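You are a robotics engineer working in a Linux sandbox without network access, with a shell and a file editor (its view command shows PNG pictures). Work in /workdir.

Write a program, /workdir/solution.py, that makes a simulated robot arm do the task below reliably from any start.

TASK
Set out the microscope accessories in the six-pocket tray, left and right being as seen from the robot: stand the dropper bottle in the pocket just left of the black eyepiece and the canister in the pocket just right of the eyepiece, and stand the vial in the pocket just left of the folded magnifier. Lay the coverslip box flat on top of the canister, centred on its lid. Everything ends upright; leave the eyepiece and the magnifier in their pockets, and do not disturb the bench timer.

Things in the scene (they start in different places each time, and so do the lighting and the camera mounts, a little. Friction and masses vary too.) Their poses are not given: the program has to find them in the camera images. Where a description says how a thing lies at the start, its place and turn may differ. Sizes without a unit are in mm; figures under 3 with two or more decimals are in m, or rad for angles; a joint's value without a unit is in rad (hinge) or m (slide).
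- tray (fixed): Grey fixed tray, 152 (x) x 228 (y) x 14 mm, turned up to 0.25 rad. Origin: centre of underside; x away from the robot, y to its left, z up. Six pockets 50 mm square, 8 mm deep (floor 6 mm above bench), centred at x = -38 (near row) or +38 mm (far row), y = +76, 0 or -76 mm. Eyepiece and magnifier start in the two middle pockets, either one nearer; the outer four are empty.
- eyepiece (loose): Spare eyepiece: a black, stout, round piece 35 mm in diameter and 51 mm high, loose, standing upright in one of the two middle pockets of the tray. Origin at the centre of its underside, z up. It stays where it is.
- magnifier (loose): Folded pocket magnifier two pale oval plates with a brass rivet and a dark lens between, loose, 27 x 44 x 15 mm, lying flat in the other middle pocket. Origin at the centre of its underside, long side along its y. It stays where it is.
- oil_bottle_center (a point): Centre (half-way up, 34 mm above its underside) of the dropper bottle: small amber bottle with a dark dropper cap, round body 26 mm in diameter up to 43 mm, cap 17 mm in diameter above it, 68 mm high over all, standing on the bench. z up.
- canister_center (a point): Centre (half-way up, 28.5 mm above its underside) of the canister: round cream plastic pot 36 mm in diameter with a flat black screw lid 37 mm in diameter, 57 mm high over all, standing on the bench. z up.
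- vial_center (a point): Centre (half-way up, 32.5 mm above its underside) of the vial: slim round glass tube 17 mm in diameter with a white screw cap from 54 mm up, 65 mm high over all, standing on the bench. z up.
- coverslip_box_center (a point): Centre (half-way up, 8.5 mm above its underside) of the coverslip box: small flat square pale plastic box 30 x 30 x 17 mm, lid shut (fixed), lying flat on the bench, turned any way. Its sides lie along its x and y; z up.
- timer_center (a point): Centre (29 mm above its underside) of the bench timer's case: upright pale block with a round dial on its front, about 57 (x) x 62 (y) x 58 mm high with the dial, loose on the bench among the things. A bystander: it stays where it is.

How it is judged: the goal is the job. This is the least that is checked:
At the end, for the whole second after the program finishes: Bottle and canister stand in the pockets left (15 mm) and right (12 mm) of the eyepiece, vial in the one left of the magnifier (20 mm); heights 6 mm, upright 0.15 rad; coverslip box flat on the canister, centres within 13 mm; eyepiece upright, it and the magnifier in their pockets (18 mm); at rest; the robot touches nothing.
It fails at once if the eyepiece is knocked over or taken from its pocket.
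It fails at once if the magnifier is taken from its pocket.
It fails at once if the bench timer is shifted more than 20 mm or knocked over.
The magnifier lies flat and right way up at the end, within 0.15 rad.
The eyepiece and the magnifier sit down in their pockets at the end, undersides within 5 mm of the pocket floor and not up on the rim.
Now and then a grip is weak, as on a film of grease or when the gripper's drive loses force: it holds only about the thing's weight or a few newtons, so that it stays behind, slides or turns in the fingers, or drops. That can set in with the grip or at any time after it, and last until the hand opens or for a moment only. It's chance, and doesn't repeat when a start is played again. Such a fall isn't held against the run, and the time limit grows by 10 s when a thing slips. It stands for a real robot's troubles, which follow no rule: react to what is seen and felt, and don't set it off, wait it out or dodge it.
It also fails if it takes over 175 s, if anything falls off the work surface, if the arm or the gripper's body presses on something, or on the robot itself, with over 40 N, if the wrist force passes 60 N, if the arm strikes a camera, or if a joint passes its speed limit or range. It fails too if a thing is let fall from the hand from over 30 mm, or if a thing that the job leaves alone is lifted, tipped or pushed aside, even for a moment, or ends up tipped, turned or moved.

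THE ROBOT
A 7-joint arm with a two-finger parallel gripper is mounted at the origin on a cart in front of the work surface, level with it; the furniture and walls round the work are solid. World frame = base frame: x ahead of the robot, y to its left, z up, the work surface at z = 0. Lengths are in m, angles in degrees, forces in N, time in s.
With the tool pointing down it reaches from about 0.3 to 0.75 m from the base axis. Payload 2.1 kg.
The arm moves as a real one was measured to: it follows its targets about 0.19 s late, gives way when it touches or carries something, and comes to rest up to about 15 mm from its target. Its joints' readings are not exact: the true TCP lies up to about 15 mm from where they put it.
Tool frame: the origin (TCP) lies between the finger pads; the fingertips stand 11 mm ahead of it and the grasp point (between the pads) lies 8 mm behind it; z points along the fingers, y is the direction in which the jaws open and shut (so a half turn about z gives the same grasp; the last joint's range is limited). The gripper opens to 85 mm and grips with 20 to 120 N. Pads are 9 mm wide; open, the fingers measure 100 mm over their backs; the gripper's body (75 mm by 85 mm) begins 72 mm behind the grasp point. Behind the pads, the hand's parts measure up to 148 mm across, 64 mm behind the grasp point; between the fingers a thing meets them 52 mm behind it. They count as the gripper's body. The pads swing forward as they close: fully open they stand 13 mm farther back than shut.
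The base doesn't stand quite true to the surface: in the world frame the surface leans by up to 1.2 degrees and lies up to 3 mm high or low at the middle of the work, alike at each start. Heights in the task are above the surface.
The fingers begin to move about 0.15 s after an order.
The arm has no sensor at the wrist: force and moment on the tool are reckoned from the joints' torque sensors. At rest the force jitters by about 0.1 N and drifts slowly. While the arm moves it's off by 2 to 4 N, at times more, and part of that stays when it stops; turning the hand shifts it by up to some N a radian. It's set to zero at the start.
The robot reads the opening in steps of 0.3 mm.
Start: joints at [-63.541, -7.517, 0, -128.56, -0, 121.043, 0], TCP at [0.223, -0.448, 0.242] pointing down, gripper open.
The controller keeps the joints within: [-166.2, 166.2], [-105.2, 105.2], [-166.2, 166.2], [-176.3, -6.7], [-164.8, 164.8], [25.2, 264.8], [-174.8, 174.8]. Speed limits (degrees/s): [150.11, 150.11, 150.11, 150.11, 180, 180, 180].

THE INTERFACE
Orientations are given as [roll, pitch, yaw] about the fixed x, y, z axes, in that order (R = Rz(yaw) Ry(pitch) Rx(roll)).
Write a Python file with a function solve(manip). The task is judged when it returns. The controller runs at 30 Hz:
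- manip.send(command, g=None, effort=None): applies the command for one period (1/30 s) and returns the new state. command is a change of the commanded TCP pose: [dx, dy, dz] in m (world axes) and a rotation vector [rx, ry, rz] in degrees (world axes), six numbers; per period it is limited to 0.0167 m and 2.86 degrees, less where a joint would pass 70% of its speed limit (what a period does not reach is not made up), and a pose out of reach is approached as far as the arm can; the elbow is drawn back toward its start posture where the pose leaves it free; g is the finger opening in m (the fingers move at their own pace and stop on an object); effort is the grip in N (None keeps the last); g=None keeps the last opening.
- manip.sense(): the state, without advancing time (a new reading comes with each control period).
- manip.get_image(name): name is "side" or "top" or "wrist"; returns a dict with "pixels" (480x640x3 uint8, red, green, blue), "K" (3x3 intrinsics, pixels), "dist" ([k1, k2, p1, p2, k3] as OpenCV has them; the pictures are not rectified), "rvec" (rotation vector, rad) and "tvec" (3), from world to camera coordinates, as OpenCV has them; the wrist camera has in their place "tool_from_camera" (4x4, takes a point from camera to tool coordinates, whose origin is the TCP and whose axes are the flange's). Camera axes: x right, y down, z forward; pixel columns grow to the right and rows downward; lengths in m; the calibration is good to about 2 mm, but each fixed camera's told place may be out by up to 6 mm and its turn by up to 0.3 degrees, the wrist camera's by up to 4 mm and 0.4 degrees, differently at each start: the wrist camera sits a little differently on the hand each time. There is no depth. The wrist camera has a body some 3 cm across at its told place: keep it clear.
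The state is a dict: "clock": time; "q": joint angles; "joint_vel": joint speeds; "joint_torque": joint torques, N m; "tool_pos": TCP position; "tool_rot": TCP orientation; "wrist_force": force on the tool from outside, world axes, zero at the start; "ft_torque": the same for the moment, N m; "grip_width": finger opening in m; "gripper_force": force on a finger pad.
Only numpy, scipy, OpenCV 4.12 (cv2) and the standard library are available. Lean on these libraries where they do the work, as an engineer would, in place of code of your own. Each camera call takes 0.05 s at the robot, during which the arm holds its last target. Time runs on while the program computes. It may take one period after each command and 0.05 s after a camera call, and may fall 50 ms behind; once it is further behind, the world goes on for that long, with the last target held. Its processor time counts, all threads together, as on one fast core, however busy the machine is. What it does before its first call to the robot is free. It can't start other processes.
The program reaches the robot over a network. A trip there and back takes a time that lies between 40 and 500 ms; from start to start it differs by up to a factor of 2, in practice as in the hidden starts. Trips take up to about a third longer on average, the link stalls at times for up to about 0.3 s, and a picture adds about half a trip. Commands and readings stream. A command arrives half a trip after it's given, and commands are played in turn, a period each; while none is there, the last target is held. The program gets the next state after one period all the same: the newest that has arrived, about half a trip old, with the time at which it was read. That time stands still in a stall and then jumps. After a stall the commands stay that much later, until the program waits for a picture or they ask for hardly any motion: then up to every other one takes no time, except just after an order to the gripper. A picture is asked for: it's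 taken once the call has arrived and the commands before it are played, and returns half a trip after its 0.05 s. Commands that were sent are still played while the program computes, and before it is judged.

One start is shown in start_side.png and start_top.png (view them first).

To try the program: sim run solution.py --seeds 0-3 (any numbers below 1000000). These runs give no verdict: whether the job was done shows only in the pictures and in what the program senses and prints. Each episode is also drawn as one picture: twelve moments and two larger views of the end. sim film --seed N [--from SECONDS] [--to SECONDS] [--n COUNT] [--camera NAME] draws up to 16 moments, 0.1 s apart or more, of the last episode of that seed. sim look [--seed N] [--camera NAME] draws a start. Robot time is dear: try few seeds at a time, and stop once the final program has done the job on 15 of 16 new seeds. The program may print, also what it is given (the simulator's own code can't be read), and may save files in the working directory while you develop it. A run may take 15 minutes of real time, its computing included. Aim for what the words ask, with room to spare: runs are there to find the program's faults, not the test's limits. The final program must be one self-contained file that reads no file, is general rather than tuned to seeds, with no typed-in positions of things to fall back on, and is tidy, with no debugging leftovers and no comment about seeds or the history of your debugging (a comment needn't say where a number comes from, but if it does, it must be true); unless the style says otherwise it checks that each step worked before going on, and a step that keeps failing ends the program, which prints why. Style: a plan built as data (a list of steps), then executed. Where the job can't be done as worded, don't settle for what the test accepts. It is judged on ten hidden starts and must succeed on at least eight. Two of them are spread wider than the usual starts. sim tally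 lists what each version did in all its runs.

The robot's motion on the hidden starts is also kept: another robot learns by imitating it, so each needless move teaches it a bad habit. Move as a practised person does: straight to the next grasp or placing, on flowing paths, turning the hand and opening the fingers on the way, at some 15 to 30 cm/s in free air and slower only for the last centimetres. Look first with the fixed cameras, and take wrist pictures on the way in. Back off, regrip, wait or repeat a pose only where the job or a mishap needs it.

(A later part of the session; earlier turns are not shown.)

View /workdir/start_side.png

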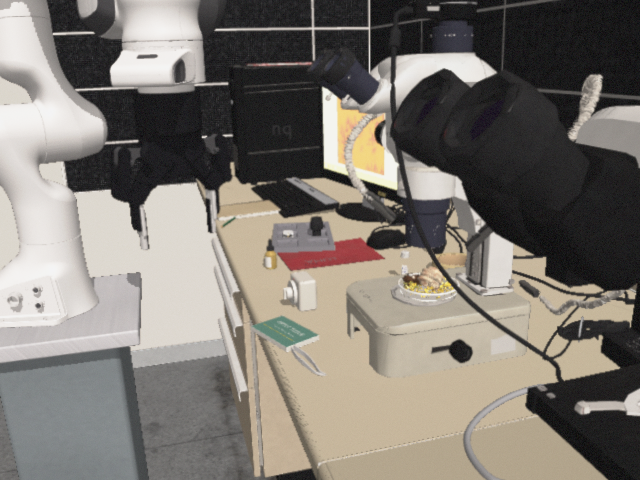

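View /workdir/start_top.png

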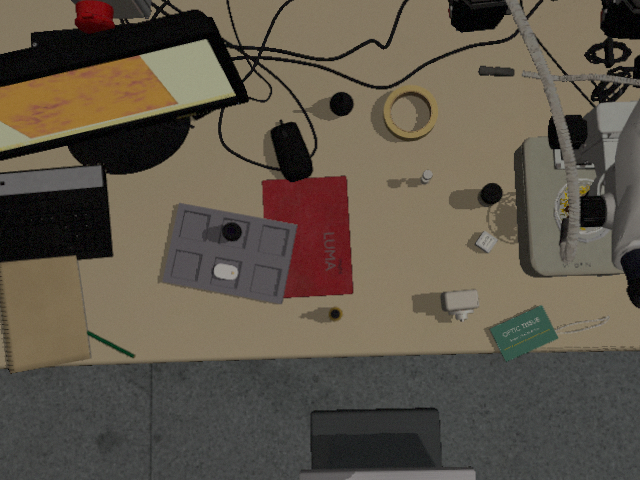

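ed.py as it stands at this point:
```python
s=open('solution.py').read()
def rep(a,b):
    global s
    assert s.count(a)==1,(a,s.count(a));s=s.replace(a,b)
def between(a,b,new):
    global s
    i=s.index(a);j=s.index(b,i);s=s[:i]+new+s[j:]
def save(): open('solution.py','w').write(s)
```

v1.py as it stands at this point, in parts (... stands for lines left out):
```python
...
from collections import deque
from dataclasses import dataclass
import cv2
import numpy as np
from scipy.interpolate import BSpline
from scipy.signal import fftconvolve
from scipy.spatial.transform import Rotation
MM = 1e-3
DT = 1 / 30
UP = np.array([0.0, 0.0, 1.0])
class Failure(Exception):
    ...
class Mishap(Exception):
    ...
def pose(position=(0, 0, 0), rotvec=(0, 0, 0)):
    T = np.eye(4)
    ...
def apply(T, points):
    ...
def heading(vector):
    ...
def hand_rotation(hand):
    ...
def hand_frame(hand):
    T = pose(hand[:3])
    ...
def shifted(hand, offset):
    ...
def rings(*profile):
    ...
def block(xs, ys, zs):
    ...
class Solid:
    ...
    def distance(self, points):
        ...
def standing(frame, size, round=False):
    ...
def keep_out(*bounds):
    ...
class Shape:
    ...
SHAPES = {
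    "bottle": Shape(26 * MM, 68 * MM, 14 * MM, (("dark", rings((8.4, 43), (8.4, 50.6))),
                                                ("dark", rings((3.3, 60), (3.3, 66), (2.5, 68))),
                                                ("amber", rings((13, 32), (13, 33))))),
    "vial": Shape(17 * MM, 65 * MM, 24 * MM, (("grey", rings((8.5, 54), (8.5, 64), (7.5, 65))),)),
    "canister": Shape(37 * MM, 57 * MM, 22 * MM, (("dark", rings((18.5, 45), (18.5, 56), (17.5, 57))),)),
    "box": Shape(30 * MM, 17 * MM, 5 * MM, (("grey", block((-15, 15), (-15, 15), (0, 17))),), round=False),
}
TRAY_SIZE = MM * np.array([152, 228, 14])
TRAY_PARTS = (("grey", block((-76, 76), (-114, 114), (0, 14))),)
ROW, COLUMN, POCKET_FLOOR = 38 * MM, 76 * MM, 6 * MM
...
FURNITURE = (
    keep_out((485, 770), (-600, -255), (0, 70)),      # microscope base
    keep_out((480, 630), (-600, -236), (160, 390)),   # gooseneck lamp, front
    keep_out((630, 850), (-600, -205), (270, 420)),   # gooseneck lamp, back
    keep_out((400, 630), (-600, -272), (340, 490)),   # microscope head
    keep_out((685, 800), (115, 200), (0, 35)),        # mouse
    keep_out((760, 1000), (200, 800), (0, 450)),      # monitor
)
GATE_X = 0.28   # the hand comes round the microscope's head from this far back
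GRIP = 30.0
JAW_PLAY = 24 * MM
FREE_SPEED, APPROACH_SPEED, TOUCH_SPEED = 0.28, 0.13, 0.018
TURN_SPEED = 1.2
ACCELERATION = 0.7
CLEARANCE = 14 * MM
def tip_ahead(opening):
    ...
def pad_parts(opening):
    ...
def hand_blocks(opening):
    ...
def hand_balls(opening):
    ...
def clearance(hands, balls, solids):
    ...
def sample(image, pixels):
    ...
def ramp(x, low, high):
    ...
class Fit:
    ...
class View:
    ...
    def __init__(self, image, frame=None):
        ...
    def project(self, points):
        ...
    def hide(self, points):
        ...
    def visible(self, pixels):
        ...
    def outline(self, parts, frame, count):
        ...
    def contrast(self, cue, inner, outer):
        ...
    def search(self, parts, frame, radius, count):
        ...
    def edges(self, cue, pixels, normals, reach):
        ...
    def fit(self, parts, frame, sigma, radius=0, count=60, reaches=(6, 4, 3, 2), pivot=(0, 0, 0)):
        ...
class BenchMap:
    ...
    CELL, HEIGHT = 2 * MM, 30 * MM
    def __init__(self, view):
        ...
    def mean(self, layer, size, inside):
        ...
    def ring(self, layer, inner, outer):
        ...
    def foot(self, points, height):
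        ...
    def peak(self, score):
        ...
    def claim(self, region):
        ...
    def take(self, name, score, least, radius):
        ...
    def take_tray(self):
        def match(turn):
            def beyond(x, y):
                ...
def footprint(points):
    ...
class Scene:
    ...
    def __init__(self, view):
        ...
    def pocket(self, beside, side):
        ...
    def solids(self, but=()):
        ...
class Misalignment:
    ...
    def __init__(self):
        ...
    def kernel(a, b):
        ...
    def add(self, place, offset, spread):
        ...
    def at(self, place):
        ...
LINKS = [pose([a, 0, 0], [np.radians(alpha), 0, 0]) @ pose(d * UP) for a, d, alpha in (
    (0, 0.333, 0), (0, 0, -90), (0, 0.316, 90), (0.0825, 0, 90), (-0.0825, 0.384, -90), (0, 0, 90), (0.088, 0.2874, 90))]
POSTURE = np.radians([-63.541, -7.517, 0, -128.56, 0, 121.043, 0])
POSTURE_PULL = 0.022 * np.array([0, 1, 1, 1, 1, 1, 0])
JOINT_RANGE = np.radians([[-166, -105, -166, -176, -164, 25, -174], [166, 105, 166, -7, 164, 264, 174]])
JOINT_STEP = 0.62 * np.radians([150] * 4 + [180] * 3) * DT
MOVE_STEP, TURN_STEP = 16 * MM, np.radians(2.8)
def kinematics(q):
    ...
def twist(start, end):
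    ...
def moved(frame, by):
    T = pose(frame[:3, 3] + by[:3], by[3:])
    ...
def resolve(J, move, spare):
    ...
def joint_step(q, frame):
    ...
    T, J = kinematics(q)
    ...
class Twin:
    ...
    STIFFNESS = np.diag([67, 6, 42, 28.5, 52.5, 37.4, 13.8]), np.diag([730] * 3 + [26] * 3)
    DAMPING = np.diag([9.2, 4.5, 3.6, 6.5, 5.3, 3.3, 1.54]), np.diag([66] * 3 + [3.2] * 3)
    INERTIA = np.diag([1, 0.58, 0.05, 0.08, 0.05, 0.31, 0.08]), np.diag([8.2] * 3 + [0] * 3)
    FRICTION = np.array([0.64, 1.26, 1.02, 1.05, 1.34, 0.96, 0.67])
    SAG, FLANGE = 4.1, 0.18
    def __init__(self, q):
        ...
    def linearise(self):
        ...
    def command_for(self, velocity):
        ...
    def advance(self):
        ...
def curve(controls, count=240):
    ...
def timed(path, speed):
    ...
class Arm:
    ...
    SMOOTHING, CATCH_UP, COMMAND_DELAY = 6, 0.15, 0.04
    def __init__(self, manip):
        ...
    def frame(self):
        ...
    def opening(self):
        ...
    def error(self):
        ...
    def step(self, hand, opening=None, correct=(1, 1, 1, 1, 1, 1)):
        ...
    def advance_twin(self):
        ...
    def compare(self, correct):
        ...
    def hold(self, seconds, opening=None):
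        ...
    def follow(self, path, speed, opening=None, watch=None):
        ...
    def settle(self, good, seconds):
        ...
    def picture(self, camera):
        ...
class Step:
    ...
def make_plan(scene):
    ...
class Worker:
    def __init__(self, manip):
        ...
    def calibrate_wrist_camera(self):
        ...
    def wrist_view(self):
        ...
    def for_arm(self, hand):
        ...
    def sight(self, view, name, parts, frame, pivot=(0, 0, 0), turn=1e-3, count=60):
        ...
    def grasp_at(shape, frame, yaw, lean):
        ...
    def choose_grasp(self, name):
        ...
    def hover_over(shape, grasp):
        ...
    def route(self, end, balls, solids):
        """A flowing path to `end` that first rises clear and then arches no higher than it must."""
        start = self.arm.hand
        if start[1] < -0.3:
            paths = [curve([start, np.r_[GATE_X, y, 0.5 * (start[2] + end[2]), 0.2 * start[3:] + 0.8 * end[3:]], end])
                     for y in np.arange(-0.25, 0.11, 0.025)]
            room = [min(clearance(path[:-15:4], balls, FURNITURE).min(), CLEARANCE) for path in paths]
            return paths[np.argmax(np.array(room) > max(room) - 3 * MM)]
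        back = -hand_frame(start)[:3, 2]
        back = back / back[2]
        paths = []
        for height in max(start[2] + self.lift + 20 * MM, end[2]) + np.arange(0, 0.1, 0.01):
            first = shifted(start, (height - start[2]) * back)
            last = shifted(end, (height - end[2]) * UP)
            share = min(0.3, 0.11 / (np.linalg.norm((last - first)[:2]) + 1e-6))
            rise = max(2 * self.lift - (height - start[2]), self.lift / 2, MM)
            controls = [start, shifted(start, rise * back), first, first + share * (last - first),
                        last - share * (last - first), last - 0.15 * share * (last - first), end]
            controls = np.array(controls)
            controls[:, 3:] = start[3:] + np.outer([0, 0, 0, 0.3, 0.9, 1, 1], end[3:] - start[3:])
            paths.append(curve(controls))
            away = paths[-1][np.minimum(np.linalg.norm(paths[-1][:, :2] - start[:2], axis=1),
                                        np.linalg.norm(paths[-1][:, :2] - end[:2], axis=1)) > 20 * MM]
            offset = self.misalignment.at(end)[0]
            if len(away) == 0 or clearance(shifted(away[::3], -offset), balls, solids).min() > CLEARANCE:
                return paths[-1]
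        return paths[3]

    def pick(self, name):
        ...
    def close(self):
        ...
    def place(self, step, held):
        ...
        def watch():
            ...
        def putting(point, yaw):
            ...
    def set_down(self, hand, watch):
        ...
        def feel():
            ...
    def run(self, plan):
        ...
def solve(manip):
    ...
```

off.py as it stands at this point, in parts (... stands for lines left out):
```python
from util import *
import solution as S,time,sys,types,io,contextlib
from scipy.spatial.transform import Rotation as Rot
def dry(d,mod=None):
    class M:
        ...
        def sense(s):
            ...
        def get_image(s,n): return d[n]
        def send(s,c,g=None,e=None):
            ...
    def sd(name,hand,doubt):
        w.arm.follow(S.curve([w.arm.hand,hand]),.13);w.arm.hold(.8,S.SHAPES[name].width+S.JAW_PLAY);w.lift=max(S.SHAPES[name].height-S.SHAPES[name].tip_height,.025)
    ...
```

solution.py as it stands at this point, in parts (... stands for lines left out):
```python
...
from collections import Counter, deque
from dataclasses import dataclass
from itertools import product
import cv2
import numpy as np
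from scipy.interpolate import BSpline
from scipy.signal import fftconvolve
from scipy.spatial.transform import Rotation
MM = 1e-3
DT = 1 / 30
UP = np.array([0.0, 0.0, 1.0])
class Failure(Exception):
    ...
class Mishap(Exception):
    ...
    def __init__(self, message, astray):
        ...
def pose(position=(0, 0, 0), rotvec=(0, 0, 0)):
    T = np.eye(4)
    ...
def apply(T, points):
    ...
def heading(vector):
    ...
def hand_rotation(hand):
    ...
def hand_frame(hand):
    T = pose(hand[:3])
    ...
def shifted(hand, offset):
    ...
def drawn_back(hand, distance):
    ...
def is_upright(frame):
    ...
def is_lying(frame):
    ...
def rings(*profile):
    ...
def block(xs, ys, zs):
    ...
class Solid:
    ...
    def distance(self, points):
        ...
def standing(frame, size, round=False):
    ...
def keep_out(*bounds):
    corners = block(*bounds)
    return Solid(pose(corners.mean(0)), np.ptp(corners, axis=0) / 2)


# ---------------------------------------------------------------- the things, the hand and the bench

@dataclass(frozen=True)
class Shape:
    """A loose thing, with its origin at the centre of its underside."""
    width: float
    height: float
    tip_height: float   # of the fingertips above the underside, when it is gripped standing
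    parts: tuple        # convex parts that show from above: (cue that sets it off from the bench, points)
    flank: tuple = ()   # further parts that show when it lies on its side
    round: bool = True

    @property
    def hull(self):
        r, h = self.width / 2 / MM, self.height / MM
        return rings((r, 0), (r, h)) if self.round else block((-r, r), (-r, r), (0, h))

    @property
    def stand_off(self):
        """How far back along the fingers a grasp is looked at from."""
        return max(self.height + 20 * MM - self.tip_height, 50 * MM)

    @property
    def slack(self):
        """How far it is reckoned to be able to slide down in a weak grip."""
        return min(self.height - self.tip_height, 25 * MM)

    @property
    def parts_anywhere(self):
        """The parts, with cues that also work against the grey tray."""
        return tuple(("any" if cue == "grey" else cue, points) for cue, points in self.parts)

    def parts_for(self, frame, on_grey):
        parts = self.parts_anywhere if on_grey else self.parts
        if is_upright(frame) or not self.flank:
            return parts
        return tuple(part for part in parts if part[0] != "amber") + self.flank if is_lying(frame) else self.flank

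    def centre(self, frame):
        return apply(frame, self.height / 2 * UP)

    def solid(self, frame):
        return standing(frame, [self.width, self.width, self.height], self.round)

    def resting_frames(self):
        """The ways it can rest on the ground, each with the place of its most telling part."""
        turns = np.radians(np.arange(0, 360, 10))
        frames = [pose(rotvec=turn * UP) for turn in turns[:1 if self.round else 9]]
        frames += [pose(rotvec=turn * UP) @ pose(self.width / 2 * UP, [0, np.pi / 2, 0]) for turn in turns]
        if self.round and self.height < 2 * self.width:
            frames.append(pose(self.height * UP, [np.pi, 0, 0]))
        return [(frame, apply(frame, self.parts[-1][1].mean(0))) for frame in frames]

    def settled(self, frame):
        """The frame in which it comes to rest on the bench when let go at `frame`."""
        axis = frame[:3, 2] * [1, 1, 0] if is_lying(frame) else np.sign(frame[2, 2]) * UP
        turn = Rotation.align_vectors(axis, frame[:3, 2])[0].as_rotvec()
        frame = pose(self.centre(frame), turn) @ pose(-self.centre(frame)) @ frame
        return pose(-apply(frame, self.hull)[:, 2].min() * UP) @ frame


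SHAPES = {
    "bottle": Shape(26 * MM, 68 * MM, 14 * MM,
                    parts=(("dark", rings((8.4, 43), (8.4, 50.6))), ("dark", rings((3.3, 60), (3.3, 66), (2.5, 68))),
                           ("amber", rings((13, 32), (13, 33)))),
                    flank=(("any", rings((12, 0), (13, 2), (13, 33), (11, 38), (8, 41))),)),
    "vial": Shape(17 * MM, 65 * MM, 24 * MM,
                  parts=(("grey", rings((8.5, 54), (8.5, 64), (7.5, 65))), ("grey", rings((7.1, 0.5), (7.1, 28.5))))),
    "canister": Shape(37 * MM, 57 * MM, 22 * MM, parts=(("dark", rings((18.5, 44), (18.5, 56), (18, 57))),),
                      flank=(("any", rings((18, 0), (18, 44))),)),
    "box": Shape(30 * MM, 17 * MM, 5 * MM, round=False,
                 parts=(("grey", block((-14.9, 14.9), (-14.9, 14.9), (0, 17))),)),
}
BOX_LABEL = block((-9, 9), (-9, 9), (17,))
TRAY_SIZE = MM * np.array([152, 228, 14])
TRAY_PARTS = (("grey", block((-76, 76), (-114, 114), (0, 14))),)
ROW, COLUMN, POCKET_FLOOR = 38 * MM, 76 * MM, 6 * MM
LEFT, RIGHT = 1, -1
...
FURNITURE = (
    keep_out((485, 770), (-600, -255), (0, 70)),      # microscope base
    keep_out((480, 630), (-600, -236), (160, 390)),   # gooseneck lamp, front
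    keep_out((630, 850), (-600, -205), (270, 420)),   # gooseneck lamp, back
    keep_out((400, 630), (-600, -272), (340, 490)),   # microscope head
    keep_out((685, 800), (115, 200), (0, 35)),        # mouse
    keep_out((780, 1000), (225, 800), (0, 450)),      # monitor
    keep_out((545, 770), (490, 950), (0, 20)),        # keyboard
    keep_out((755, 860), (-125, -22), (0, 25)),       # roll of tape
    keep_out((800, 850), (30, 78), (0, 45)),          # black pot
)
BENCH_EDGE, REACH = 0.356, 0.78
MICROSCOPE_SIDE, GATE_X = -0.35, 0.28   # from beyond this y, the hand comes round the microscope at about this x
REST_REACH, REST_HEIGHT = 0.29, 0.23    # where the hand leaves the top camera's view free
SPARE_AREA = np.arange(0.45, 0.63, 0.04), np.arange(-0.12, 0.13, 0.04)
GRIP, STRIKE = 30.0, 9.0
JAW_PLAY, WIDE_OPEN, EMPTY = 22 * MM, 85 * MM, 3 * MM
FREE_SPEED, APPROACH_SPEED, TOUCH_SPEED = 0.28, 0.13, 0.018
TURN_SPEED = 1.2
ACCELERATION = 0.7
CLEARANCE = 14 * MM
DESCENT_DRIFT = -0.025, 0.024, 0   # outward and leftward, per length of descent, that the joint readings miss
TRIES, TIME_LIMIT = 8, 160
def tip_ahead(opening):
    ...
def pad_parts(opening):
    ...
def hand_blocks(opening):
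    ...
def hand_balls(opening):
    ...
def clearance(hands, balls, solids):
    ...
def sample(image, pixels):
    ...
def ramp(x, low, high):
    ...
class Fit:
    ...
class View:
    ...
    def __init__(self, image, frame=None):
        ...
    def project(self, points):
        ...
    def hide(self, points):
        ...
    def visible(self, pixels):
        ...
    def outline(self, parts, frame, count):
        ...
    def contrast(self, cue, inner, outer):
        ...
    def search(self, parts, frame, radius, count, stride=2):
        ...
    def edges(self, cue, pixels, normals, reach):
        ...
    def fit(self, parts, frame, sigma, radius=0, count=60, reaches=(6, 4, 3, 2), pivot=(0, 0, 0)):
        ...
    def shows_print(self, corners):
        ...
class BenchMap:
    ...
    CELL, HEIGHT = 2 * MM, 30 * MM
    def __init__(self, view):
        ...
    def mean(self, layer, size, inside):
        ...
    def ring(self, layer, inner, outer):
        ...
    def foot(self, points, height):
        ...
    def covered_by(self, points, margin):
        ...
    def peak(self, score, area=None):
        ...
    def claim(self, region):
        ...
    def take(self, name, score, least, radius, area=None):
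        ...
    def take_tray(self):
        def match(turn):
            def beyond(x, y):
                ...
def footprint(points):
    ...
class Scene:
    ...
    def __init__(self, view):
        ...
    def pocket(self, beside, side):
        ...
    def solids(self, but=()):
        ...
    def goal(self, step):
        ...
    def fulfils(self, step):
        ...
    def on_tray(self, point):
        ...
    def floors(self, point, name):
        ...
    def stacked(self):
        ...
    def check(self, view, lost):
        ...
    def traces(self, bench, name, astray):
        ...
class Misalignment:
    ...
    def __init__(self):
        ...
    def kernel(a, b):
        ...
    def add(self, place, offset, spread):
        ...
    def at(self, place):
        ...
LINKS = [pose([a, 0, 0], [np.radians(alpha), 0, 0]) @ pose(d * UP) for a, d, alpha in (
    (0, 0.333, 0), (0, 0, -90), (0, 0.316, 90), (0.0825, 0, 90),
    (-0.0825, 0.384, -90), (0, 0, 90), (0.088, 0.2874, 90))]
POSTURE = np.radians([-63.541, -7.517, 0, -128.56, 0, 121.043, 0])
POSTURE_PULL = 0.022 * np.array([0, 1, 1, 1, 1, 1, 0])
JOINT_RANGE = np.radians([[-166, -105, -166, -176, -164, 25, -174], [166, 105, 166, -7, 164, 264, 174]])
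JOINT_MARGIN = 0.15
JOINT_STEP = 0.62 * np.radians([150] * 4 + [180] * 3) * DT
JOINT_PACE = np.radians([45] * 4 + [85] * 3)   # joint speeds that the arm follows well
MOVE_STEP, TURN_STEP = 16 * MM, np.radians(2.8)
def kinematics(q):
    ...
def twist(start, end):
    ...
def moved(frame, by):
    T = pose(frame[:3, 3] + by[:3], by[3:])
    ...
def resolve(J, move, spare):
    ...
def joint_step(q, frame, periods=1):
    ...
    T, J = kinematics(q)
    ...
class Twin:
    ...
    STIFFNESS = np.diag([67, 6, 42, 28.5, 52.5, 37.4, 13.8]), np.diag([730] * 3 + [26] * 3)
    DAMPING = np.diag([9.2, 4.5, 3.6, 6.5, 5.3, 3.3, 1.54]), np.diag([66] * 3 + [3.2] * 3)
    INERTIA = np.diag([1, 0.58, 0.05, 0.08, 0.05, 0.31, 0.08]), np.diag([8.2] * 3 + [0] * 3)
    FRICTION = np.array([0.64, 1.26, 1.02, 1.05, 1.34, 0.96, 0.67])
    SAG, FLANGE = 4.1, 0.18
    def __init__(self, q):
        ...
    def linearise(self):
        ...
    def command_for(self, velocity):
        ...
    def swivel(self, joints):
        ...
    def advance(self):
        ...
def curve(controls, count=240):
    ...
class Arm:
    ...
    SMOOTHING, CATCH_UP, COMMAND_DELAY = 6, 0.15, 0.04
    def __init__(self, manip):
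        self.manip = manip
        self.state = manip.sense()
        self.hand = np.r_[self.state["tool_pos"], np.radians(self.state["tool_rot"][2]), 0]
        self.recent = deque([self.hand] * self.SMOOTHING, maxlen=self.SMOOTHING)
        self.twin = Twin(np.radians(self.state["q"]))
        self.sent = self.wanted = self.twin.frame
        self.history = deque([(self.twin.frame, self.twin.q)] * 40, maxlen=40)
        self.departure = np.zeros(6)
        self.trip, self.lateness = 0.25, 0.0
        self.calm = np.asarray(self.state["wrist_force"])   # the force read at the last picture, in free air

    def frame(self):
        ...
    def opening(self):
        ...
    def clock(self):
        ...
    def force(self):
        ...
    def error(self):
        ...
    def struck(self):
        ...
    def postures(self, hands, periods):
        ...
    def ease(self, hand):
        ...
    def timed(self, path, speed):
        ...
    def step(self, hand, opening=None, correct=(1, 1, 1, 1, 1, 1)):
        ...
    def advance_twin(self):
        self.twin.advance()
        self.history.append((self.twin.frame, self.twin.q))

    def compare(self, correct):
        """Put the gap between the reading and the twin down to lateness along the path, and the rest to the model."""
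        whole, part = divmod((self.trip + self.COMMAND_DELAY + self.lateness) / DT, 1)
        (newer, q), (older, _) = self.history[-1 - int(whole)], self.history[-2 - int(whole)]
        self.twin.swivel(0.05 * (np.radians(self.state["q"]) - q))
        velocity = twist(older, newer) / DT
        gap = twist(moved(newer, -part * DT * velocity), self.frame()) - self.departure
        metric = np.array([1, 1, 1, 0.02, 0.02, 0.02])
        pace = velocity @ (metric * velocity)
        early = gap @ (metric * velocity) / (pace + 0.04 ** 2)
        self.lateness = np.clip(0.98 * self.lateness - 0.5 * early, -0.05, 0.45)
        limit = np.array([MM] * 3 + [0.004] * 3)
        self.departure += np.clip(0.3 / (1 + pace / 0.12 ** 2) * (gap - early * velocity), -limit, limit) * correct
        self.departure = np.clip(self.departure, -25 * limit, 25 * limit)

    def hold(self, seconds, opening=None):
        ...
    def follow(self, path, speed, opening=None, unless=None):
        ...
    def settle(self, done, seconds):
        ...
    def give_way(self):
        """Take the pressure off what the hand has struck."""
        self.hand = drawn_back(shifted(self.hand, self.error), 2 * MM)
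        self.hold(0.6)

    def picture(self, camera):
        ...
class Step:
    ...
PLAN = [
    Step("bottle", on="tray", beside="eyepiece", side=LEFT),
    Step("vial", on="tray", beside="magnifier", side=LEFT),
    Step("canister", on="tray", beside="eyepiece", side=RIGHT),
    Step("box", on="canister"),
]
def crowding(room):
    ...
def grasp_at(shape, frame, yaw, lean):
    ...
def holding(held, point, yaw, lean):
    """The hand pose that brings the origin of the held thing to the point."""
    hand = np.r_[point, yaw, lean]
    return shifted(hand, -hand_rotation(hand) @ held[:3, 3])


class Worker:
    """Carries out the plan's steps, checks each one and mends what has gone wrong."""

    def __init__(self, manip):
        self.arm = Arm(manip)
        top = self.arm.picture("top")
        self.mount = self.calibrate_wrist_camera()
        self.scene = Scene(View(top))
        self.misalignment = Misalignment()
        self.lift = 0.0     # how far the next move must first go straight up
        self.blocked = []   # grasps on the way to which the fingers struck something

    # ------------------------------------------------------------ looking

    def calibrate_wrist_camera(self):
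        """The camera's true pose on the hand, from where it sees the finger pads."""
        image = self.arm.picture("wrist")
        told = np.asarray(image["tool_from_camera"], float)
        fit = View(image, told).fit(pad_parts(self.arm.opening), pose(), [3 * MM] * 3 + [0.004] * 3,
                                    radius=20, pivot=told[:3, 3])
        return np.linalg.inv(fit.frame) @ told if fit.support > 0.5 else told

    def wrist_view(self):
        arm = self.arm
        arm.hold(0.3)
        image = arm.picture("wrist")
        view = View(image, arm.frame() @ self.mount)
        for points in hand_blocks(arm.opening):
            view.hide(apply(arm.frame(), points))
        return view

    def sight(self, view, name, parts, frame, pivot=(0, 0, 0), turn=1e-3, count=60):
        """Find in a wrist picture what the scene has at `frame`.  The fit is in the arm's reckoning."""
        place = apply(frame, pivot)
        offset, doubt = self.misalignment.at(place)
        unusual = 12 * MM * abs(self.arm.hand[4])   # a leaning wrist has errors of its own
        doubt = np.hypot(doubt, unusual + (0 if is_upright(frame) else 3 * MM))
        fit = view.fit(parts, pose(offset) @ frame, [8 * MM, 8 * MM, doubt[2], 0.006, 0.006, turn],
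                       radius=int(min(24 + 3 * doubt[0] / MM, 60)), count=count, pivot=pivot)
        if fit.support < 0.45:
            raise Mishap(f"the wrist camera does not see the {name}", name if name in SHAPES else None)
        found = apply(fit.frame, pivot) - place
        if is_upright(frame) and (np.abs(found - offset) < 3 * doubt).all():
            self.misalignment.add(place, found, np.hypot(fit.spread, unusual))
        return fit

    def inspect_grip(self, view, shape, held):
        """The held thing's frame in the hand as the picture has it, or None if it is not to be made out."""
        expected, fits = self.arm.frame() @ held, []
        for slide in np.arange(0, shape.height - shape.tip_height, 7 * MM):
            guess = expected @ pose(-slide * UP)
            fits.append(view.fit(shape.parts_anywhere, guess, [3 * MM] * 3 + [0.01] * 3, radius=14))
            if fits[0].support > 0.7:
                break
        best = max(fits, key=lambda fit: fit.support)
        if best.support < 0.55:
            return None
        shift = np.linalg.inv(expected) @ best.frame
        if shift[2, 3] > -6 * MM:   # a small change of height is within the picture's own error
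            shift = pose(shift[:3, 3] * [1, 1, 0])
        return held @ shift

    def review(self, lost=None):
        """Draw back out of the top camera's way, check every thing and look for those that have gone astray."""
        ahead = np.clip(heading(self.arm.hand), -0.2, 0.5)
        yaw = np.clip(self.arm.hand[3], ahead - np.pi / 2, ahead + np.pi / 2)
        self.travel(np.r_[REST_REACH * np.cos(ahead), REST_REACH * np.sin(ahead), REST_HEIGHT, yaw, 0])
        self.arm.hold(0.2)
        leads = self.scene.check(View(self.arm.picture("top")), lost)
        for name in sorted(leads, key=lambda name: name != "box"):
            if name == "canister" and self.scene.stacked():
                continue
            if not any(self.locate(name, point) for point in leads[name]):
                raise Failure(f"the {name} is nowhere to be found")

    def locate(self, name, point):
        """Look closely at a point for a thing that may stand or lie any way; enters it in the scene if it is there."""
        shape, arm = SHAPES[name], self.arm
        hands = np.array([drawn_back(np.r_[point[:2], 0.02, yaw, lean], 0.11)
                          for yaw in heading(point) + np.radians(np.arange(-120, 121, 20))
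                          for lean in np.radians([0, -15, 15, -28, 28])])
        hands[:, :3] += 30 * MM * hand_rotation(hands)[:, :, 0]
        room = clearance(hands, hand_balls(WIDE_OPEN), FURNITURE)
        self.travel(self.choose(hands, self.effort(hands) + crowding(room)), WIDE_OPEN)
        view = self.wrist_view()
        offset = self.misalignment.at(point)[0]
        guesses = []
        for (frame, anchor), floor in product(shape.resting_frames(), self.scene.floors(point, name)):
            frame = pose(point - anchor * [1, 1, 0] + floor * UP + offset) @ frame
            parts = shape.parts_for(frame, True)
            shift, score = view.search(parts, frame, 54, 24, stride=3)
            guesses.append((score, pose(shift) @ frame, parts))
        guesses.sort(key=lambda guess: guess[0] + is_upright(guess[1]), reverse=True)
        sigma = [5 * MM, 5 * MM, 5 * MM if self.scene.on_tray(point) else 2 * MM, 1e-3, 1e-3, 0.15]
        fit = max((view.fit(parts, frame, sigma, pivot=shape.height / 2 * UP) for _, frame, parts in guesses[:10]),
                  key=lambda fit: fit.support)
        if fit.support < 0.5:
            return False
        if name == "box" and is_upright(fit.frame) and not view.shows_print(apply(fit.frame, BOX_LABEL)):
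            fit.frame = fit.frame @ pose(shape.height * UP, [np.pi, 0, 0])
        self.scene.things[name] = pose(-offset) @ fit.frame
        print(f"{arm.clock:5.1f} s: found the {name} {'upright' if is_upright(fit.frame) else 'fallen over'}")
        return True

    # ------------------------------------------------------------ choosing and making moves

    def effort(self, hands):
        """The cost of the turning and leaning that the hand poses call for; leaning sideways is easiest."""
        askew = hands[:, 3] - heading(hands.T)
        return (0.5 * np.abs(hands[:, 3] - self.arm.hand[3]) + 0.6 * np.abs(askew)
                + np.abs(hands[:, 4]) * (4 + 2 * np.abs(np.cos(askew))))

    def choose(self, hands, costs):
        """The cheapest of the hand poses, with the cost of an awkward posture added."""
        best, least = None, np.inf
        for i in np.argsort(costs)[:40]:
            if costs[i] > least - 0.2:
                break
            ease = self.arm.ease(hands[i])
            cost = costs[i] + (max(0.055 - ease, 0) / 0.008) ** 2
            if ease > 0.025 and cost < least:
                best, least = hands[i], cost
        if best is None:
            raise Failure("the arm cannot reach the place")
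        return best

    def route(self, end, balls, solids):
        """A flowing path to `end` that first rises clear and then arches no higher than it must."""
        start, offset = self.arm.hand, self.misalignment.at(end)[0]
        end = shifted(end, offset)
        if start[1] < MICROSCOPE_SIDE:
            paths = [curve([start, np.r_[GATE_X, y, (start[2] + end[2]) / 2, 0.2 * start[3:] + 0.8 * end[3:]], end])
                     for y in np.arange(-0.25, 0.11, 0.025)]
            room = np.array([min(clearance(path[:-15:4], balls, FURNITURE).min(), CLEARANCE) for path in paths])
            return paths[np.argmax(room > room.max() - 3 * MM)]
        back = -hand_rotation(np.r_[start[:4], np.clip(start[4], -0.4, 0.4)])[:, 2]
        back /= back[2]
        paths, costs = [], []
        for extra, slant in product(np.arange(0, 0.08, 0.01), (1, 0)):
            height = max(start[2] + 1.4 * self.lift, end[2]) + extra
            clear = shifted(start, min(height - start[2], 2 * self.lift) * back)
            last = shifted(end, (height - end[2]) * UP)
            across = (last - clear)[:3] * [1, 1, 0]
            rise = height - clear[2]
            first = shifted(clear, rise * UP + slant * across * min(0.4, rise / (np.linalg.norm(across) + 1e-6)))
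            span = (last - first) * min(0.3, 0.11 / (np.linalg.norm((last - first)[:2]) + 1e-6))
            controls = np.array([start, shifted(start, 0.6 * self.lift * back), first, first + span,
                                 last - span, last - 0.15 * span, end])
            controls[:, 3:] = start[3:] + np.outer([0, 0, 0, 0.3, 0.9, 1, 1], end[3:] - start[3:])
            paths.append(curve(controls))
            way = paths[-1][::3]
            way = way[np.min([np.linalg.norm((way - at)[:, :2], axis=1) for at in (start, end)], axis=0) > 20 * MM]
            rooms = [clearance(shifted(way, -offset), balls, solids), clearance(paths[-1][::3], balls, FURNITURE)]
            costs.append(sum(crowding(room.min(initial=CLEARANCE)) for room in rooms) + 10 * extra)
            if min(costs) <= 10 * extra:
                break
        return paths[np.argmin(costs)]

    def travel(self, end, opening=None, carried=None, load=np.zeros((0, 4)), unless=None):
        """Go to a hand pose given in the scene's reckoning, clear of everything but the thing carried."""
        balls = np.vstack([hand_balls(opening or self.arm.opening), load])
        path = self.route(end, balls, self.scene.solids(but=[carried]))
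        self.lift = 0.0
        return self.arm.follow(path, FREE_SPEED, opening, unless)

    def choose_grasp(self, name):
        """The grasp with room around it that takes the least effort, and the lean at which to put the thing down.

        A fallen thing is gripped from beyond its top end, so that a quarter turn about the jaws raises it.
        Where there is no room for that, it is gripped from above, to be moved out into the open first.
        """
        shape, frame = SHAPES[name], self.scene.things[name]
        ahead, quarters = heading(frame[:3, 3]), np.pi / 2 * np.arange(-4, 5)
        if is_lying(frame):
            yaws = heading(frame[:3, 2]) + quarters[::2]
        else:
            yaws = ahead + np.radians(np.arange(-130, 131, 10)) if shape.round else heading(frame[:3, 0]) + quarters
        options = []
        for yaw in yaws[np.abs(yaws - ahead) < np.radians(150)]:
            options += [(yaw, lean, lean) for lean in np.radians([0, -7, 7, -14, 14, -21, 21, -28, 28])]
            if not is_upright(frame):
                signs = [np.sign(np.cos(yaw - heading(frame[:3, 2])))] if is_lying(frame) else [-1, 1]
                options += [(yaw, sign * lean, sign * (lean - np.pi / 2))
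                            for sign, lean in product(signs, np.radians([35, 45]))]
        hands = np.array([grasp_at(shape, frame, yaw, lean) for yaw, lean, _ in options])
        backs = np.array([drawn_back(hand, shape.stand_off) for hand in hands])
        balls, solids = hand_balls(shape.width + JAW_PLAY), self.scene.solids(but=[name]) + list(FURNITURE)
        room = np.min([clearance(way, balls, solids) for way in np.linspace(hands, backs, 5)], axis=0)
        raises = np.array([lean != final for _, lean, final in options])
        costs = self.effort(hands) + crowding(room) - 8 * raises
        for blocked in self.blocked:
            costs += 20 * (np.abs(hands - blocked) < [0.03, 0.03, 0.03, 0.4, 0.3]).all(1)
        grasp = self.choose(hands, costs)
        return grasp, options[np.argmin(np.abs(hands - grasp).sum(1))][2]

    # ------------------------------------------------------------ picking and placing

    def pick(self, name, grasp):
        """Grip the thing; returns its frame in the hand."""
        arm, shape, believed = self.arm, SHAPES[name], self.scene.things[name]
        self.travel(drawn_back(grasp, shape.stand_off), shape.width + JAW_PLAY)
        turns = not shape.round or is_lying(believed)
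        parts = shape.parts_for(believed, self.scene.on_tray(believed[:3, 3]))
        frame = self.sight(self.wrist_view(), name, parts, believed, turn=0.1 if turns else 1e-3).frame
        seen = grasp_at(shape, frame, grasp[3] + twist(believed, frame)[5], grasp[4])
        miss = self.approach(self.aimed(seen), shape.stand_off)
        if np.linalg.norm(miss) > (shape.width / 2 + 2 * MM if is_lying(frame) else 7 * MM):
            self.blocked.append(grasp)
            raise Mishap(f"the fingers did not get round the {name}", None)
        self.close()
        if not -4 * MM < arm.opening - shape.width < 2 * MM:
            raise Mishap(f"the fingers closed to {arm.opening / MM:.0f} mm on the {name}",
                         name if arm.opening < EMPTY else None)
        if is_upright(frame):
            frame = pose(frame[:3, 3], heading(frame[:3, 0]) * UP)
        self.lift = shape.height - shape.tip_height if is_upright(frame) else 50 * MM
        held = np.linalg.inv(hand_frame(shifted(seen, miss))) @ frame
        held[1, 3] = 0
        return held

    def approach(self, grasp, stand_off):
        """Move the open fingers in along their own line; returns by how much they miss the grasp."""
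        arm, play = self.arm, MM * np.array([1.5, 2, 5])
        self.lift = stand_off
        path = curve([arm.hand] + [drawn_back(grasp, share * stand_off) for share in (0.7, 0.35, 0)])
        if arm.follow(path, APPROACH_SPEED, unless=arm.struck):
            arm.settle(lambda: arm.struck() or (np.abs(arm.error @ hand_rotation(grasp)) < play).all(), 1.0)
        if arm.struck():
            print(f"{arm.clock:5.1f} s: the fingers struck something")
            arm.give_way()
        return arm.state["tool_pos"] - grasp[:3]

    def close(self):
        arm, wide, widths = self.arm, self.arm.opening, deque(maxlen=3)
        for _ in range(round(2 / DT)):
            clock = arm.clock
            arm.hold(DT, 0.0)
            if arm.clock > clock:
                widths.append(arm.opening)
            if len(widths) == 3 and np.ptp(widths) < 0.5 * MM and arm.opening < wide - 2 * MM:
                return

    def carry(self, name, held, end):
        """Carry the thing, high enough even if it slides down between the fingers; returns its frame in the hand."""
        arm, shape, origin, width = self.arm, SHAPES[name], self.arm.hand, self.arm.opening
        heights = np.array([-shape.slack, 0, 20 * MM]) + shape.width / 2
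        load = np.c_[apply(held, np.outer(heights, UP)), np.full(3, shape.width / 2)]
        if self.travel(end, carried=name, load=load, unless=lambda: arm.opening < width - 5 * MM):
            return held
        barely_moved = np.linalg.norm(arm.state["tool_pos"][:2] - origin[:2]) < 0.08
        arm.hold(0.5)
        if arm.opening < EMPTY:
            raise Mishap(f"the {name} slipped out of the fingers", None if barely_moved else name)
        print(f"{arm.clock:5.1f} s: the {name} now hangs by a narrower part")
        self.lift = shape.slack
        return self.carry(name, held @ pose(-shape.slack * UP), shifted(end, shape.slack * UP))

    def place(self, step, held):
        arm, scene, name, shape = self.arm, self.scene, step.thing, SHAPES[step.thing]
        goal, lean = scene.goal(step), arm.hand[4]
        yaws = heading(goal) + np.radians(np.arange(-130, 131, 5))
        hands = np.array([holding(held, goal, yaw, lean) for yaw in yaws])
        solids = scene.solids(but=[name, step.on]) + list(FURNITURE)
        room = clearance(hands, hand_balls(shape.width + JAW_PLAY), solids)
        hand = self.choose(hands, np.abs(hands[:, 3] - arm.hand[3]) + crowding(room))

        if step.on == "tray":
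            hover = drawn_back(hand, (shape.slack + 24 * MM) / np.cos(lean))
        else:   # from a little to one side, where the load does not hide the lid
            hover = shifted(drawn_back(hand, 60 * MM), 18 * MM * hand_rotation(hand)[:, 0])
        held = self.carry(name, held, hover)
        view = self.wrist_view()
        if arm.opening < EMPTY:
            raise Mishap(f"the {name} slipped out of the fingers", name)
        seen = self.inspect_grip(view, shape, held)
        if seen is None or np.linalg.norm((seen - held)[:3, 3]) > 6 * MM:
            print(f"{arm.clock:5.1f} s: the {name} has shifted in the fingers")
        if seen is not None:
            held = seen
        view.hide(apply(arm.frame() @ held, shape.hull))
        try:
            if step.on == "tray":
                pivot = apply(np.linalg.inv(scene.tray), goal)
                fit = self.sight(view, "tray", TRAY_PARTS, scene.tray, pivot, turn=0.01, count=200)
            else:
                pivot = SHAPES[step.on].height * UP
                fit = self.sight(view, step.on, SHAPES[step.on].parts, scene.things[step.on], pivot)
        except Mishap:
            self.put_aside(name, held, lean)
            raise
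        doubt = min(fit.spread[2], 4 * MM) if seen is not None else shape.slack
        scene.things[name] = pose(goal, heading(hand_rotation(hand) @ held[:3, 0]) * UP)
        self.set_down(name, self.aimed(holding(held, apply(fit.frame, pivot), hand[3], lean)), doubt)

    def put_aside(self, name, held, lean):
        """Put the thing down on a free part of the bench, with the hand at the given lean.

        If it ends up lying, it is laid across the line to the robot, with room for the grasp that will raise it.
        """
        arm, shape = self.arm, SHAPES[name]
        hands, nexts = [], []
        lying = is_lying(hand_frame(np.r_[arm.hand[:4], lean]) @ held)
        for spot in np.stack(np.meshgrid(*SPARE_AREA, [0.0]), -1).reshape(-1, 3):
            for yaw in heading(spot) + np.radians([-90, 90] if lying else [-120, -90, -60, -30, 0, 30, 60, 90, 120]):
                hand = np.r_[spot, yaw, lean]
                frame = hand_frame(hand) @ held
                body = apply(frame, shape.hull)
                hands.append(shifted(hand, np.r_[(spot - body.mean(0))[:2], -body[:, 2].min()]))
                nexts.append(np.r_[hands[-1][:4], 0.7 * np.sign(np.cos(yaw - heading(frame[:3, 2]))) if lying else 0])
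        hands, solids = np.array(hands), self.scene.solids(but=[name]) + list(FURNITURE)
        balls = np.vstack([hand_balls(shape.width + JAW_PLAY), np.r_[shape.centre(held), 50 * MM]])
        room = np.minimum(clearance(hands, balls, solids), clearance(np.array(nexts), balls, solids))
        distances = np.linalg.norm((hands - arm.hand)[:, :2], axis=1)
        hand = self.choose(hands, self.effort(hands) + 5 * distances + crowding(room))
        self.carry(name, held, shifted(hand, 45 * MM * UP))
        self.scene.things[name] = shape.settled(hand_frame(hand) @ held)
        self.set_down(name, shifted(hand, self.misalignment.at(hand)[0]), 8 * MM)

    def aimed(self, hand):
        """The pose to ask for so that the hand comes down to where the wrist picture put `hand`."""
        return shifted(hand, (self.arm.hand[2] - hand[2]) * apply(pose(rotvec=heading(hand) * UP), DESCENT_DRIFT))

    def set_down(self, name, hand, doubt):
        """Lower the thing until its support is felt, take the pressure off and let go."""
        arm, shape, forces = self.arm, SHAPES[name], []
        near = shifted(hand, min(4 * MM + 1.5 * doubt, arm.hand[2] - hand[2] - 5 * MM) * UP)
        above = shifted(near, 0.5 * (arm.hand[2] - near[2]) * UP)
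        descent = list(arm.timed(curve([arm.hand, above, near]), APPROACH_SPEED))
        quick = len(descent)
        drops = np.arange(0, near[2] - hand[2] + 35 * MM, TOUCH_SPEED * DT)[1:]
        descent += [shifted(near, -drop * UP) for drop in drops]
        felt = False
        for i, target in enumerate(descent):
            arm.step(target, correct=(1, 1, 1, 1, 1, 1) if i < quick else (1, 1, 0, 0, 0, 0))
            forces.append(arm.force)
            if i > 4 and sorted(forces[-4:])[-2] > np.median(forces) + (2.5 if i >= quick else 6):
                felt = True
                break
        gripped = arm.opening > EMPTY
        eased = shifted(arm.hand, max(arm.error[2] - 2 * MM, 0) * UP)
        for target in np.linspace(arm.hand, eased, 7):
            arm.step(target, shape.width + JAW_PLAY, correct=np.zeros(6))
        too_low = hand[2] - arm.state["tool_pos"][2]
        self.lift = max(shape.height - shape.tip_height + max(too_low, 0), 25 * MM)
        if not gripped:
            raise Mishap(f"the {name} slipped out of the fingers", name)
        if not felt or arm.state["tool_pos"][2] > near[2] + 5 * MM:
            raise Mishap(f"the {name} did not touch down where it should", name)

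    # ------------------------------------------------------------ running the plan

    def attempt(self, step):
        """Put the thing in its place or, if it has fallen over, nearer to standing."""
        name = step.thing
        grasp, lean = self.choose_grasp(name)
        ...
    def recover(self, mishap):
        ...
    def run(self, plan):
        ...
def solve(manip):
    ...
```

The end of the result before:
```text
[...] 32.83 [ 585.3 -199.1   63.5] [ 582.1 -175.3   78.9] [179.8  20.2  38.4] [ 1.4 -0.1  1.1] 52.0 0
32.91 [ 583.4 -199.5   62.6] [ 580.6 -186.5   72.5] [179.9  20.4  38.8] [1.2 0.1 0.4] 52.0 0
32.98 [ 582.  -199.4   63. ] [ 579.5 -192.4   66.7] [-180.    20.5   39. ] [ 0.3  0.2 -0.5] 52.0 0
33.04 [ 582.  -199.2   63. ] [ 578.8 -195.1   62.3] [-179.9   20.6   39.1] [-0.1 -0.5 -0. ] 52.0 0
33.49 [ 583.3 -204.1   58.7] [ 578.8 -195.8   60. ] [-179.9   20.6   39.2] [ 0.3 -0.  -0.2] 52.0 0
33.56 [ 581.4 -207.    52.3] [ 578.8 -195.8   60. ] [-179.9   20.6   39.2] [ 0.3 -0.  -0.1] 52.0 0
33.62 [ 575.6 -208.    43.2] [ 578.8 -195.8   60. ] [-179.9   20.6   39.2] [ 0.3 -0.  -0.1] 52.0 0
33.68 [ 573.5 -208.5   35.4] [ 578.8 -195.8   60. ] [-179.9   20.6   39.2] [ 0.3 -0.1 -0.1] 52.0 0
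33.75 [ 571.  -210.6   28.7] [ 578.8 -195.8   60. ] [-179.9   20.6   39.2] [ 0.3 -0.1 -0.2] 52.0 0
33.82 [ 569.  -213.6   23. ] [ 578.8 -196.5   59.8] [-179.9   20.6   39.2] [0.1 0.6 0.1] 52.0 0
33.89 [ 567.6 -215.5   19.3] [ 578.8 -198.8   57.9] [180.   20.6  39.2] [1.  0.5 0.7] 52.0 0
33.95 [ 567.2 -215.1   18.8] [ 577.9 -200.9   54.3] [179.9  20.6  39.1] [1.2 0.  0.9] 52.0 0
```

```bash
cd /workdir && cat > e.py <<'E'
from ed import *
rep('''        self.trip, self.lateness = 0.25, 0.0
''','''        self.trip, self.lateness = 0.25, 0.0
        self.since_contact = np.inf                         # periods since the hand last pressed on something
''')
rep('''        self.twin.advance()
        self.history''','''        self.twin.advance()
        self.since_contact += 1
        self.history''')
rep('''        (newer, q), (older, _) =''','''        if self.since_contact < whole + self.SMOOTHING:   # the twin knows nothing of contact
            return
        (newer, q), (older, _) =''')
rep('''        self.hand = drawn_back(shifted(self.hand, self.error), 2 * MM)
        self.hold(0.6)
''','''        self.hand, self.since_contact = drawn_back(shifted(self.hand, self.error), 2 * MM), 0
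        self.hold(0.6)

    def let_go(self, opening):
        """Take the pressure off what has been set down, while the fingers open."""
        for hand in np.linspace(self.hand, shifted(self.hand, max(self.error[2] - 2 * MM, 0) * UP), 7):
            self.since_contact = 0
            self.step(hand, opening)
''')
between('''        gripped = arm.opening > EMPTY
''','''    # ------------------------------------------------------------ running''','''        gripped, sunk = arm.opening > EMPTY, hand[2] - arm.state["tool_pos"][2]
        if sunk > max(shape.tip_height - 11 * MM, 5 * MM):   # in a pocket, the fingertips would jam as they open
            arm.let_go(shape.width + 6 * MM)
            arm.follow(curve([arm.hand, shifted(arm.hand, sunk * UP)]), APPROACH_SPEED / 2)
            arm.hold(0.3, shape.width + JAW_PLAY)
            self.lift = shape.rise
        else:
            arm.let_go(shape.width + JAW_PLAY)
            self.lift = shape.rise + max(sunk, 0)
        if not gripped:
            raise Mishap(f"the {name} slipped out of the fingers", name)
        if not felt or hand[2] - sunk > near[2] + 5 * MM:
            raise Mishap(f"the {name} did not touch down where it should", name)

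''')
rep('''    @property
    def slack(self):''','''    @property
    def rise(self):
        """How far the fingers must go up from their grip to be clear above it."""
        return max(self.height - self.tip_height + 8 * MM, 25 * MM)

    @property
    def slack(self):''')
rep("self.lift = shape.height - shape.tip_height if is_upright(frame) else 50 * MM","self.lift = shape.rise if is_upright(frame) else 50 * MM")
rep('"bottle": Shape(26 * MM, 68 * MM, 14 * MM,','"bottle": Shape(26 * MM, 68 * MM, 17 * MM,')
rep('''        start, offset = self.arm.hand, self.misalignment.at(end)[0]
        end = shifted(end, offset)
''','''        start = self.arm.hand
        offsets = np.array([np.r_[self.misalignment.at(hand)[0], 0, 0] for hand in (start, end)])
        end = end + offsets[1]
''')
between('''            way = paths[-1][::3]
''','''            if min(costs)''','''            way = paths[-1][::3]
            distances = np.array([np.linalg.norm((way - hand)[:, :2], axis=1) for hand in (start, end)]).T + 1e-6
            in_scene = way - distances[:, ::-1] @ offsets / distances.sum(1, keepdims=True)
            to_things = clearance(in_scene, balls, solids)[distances.min(1) > 12 * MM].min(initial=CLEARANCE)
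            costs.append(3 * crowding(to_things) + crowding(clearance(way, balls, FURNITURE).min()) + 10 * extra)
''')
save()
E
python3 e.py; sed -i 's/w.lift=max(S.SHAPES\[name\].height-S.SHAPES\[name\].tip_height,.025)/w.lift=S.SHAPES[name].rise/' off.py; python3 off.py | cut -c1-175 | head -29; grep -n "def set_down" -A32 solution.py
```

```text
 0  |  -85  -7> -83 c 33 f 15 0.08 |    1   0>   2 c 30 f 54 0.10 |   49   7>  48 c 31 f 14 0.10 |   83  21>  83 c 36 f  1 0.03 | v 44 72 e 2 T 35.9
 1  |   -8   0>  -6 c 19 f 15 0.08 |    1   0>   2 c 19 f100 0.08 |   42   7>  40 c 16 f 13 0.08 |  -36   0> -35 c 17 f107 0.04 | v 44 56 e 2 T 33.5
 2  |   -8   0>  -9 c 16 f 20 0.09 |  -83 -21> -84 c 16 f 18 0.08 |  -88 -21> -86 c 30 f 26 0.06 |  -40   0> -41 c 31 f 64 0.03 | v 45 84 e 2 T 35.3
 3  |   -8   0>  -8 c 17 f 12 0.08 |   -0   0>   0 c 17 f103 0.08 |   28   0>  29 c 18 f 21 0.08 |   31   0>  29 c 19 f 86 0.03 | v 44 46 e 1 T 32.7
 4  |  -59   0> -60 c 15 f 16 0.07 |   -3   0>  -5 c 30 f 89 0.07 |   32   0>  33 c 28 f 16 0.07 |   29   0>  28 c 28 f 26 0.04 | v 42 68 e 2 T 32.9
 5  |    1   0>   3 c 16 f 14 0.10 |   -2   0>  -1 c 17 f 87 0.08 |   37   0>  35 c 17 f 19 0.08 |   36  21>  35 c 27 f 12 0.03 | v 39 49 e 2 T 33.0
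 6  |   -6   0>  -7 c 16 f 16 0.08 |  -86 -28> -61 c 16 f 18 0.31 |   -8   0> -18 c 13 f 15 0.08 |   34   7>  32 c 14 f 24 0.03 | v 45 67 e 2 T 37.7
 7  |   -7   0>  -9 c 16 f 15 0.08 |   -5   0>  -5 c 16 f 66 0.07 |   -0   0>   5 c 14 f 62 0.08 |   75   0>  75 c 14 f 46 0.06 | v 45 70 e 1 T 33.3
 8  |    0   0>  -0 c 17 f 19 0.08 |   -5   0>  -4 c 17 f 20 0.08 |   23   0>  25 c 15 f 18 0.08 |   48   0>  50 c 15 f110 0.04 | v 45 60 e 1 T 34.1
 9  |  -52   0> -54 c 14 f 15 0.09 |  -92  -7> -91 c 39 f 18 0.09 |   -5   0>  -5 c 13 f 70 0.09 |   52  14>  50 c 13 f 22 0.03 | v 44 80 e 2 T 32.4
10  |    4   0>   5 c 17 f 18 0.09 |   -7   0>  -6 c 18 f 41 0.08 |   -0   0>   3 c 14 f 92 0.09 |   27   0>  28 c 14 f107 0.04 | v 44 57 e 1 T 30.8
11  |   -5   0>  -7 c 16 f 19 0.10 |   -9   0>  -7 c 16 f 35 0.09 |   41   0>  44 c 30 f 17 0.08 |   34   0>  34 c 36 f149 0.04 | v 44 49 e 1 T 35.3
12  |   -9   0> -10 c 16 f 13 0.09 |  -18   0> -21 c 13 f 68 0.09 |    1   0>   4 c 14 f 56 0.07 | -101 -14>-101 c 15 f 17 0.02 | v 45 47 e 2 T 34.6
13  |    3   0>   3 c 17 f 13 0.08 |   13   0>  12 c 17 f 21 0.09 |   38   0>  37 c 13 f 27 0.09 |   11 -14>  12 c 16 f 67 0.03 | v 45 45 e 1 T 32.9
14  |   -1   0>   0 c 17 f 13 0.08 |    3   0>   2 c 17 f 48 0.08 |   16   0>  26 c 14 f 80 0.08 |   25   0>  26 c 14 f 42 0.03 | v 44 39 e 1 T 32.2
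15  |    1   0>  -0 c 17 f 15 0.07 |   35  21> -40 c 17 f  2 0.12 |  -78   0> -80 c 34 f 15 0.06 |   27   0>  25 c 19 f 30 0.03 | v 45 71 e 2 T 38.0
16  |  -23   0> -24 c 14 f 12 0.08 |    7   0>   8 c 21 f 54 0.08 |   -0   0> -10 c 13 f 55 0.07 |   10   0>  10 c 14 f 59 0.03 | v 45 54 e 2 T 33.0
17  |  -97 -14> -96 c 45 f 14 0.08 |   -3   0>  -1 c 30 f120 0.08 |    2   0>   1 c 15 f 40 0.07 |  -27   0> -29 c 15 f 73 0.03 | v 45 83 e 2 T 32.7
18  |  -22   0> -22 c 18 f 16 0.08 |    2   0>   3 c 19 f 84 0.06 |   50  21>  51 c 23 f 16 0.08 |   -9   0>  -9 c 24 f 58 0.02 | v 42 59 e 2 T 34.2
19  |  -99 -14> -92 c 21 f 18 0.08 |  -88   0> -86 c 34 f 24 0.08 |  -32   0> -32 c 18 f 15 0.08 |   11   0>  13 c 18 f 93 0.04 | v 44 78 e 2 T 36.9
20  |  -88 -28> -89 c 14 f 12 0.07 | -109 -14> -98 c 46 f 17 0.08 |    2   0>   8 c 14 f148 0.10 |  -13   0> -12 c 15 f 18 0.02 | v 44 83 e 2 T 35.2
21  |  -71   0> -72 c 36 f 14 0.07 |    2   0>   1 c 31 f 42 0.08 |  -75 -21> -76 c 31 f 22 0.23 |  -50   0> -51 c 39 f 48 0.03 | v 45 85 e 2 T 32.2
22  |    9   0>   9 c 16 f 21 0.08 |   -2   0>  -1 c 16 f 36 0.08 |    4   0>  16 c 14 f 16 0.06 |   25   0>  26 c 14 f 62 0.03 | v 43 42 e 2 T 34.5
23  |    1   0>   2 c 17 f 17 0.08 |   -8   0>  -8 c 17 f 75 0.10 |   -1   0>   1 c 14 f 91 0.08 |  -82  -7> -84 c 14 f 32 0.04 | v 45 39 e 1 T 34.6
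24  |   -1   0>   1 c 12 f 11 0.08 | -107 -21> -91 c 17 f 20 0.09 |   -8   0>  -6 c 13 f 75 0.09 |   74   0>  74 c 13 f 43 0.08 | v 44 81 e 1 T 37.7
25  |   -7   0>  -9 c 19 f 19 0.08 |    7   0>   8 c 20 f113 0.09 |   49   7>  50 c 22 f 18 0.09 |  -30   0> -30 c 22 f 32 0.03 | v 45 52 e 2 T 34.7
26  |  -86   0> -86 c 44 f 13 0.12 |  -66   0> -66 c 14 f 48 0.09 |   -1   0>   7 c 14 f105 0.09 |  -13   0> -13 c 15 f 70 0.03 | v 38 68 e 2 T 32.8
27  |   -1   0>   1 c 17 f 18 0.08 | -111 -14> -94 c 17 f 15 0.05 |  -95  -7> -94 c 18 f 17 0.07 |  -68   0> -69 c 41 f 62 0.03 | v 44 67 e 2 T 36.8
28  |  -13   0> -13 c 16 f 15 0.09 |   -9   0>  -8 c 16 f 63 0.12 |   37   7>  35 c 25 f 24 0.09 |   10   0>  10 c 25 f 70 0.03 | v 44 58 e 2 T 33.2
1266:    def set_down(self, name, hand, doubt):
1267-        """Lower the thing until its support is felt, take the pressure off and let go."""
1268-        arm, shape, forces = self.arm, SHAPES[name], []
1269-        near = shifted(hand, min(4 * MM + 1.5 * doubt, arm.hand[2] - hand[2] - 5 * MM) * UP)
1270-        above = shifted(near, 0.5 * (arm.hand[2] - near[2]) * UP)
1271-        descent = list(arm.timed(curve([arm.hand, above, near]), APPROACH_SPEED))
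1272-        quick = len(descent)
1273-        drops = np.arange(0, near[2] - hand[2] + 35 * MM, TOUCH_SPEED * DT)[1:]
1274-        descent += [shifted(near, -drop * UP) for drop in drops]
1275-        felt = False
1276-        for i, target in enumerate(descent):
1277-            arm.step(target, correct=(1, 1, 1, 1, 1, 1) if i < quick else (1, 1, 0, 0, 0, 0))
1278-            forces.append(arm.force)
1279-            if i > 4 and sorted(forces[-4:])[-2] > np.median(forces) + (2.5 if i >= quick else 6):
1280-                felt = True
1281-                break
1282-        gripped, sunk = arm.opening > EMPTY, hand[2] - arm.state["tool_pos"][2]
1283-        if sunk > max(shape.tip_height - 11 * MM, 5 * MM):   # in a pocket, the fingertips would jam as they open
1284-            arm.let_go(shape.width + 6 * MM)
1285-            arm.follow(curve([arm.hand, shifted(arm.hand, sunk * UP)]), APPROACH_SPEED / 2)
1286-            arm.hold(0.3, shape.width + JAW_PLAY)
1287-            self.lift = shape.rise
1288-        else:
1289-            arm.let_go(shape.width + JAW_PLAY)
1290-            self.lift = shape.rise + max(sunk, 0)
1291-        if not gripped:
1292-            raise Mishap(f"the {name} slipped out of the fingers", name)
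1293-        if not felt or hand[2] - sunk > near[2] + 5 * MM:
1294-            raise Mishap(f"the {name} did not touch down where it should", name)
1295-
1296-    # ------------------------------------------------------------ running the plan
1297-
1298-    def attempt(self, step):
```

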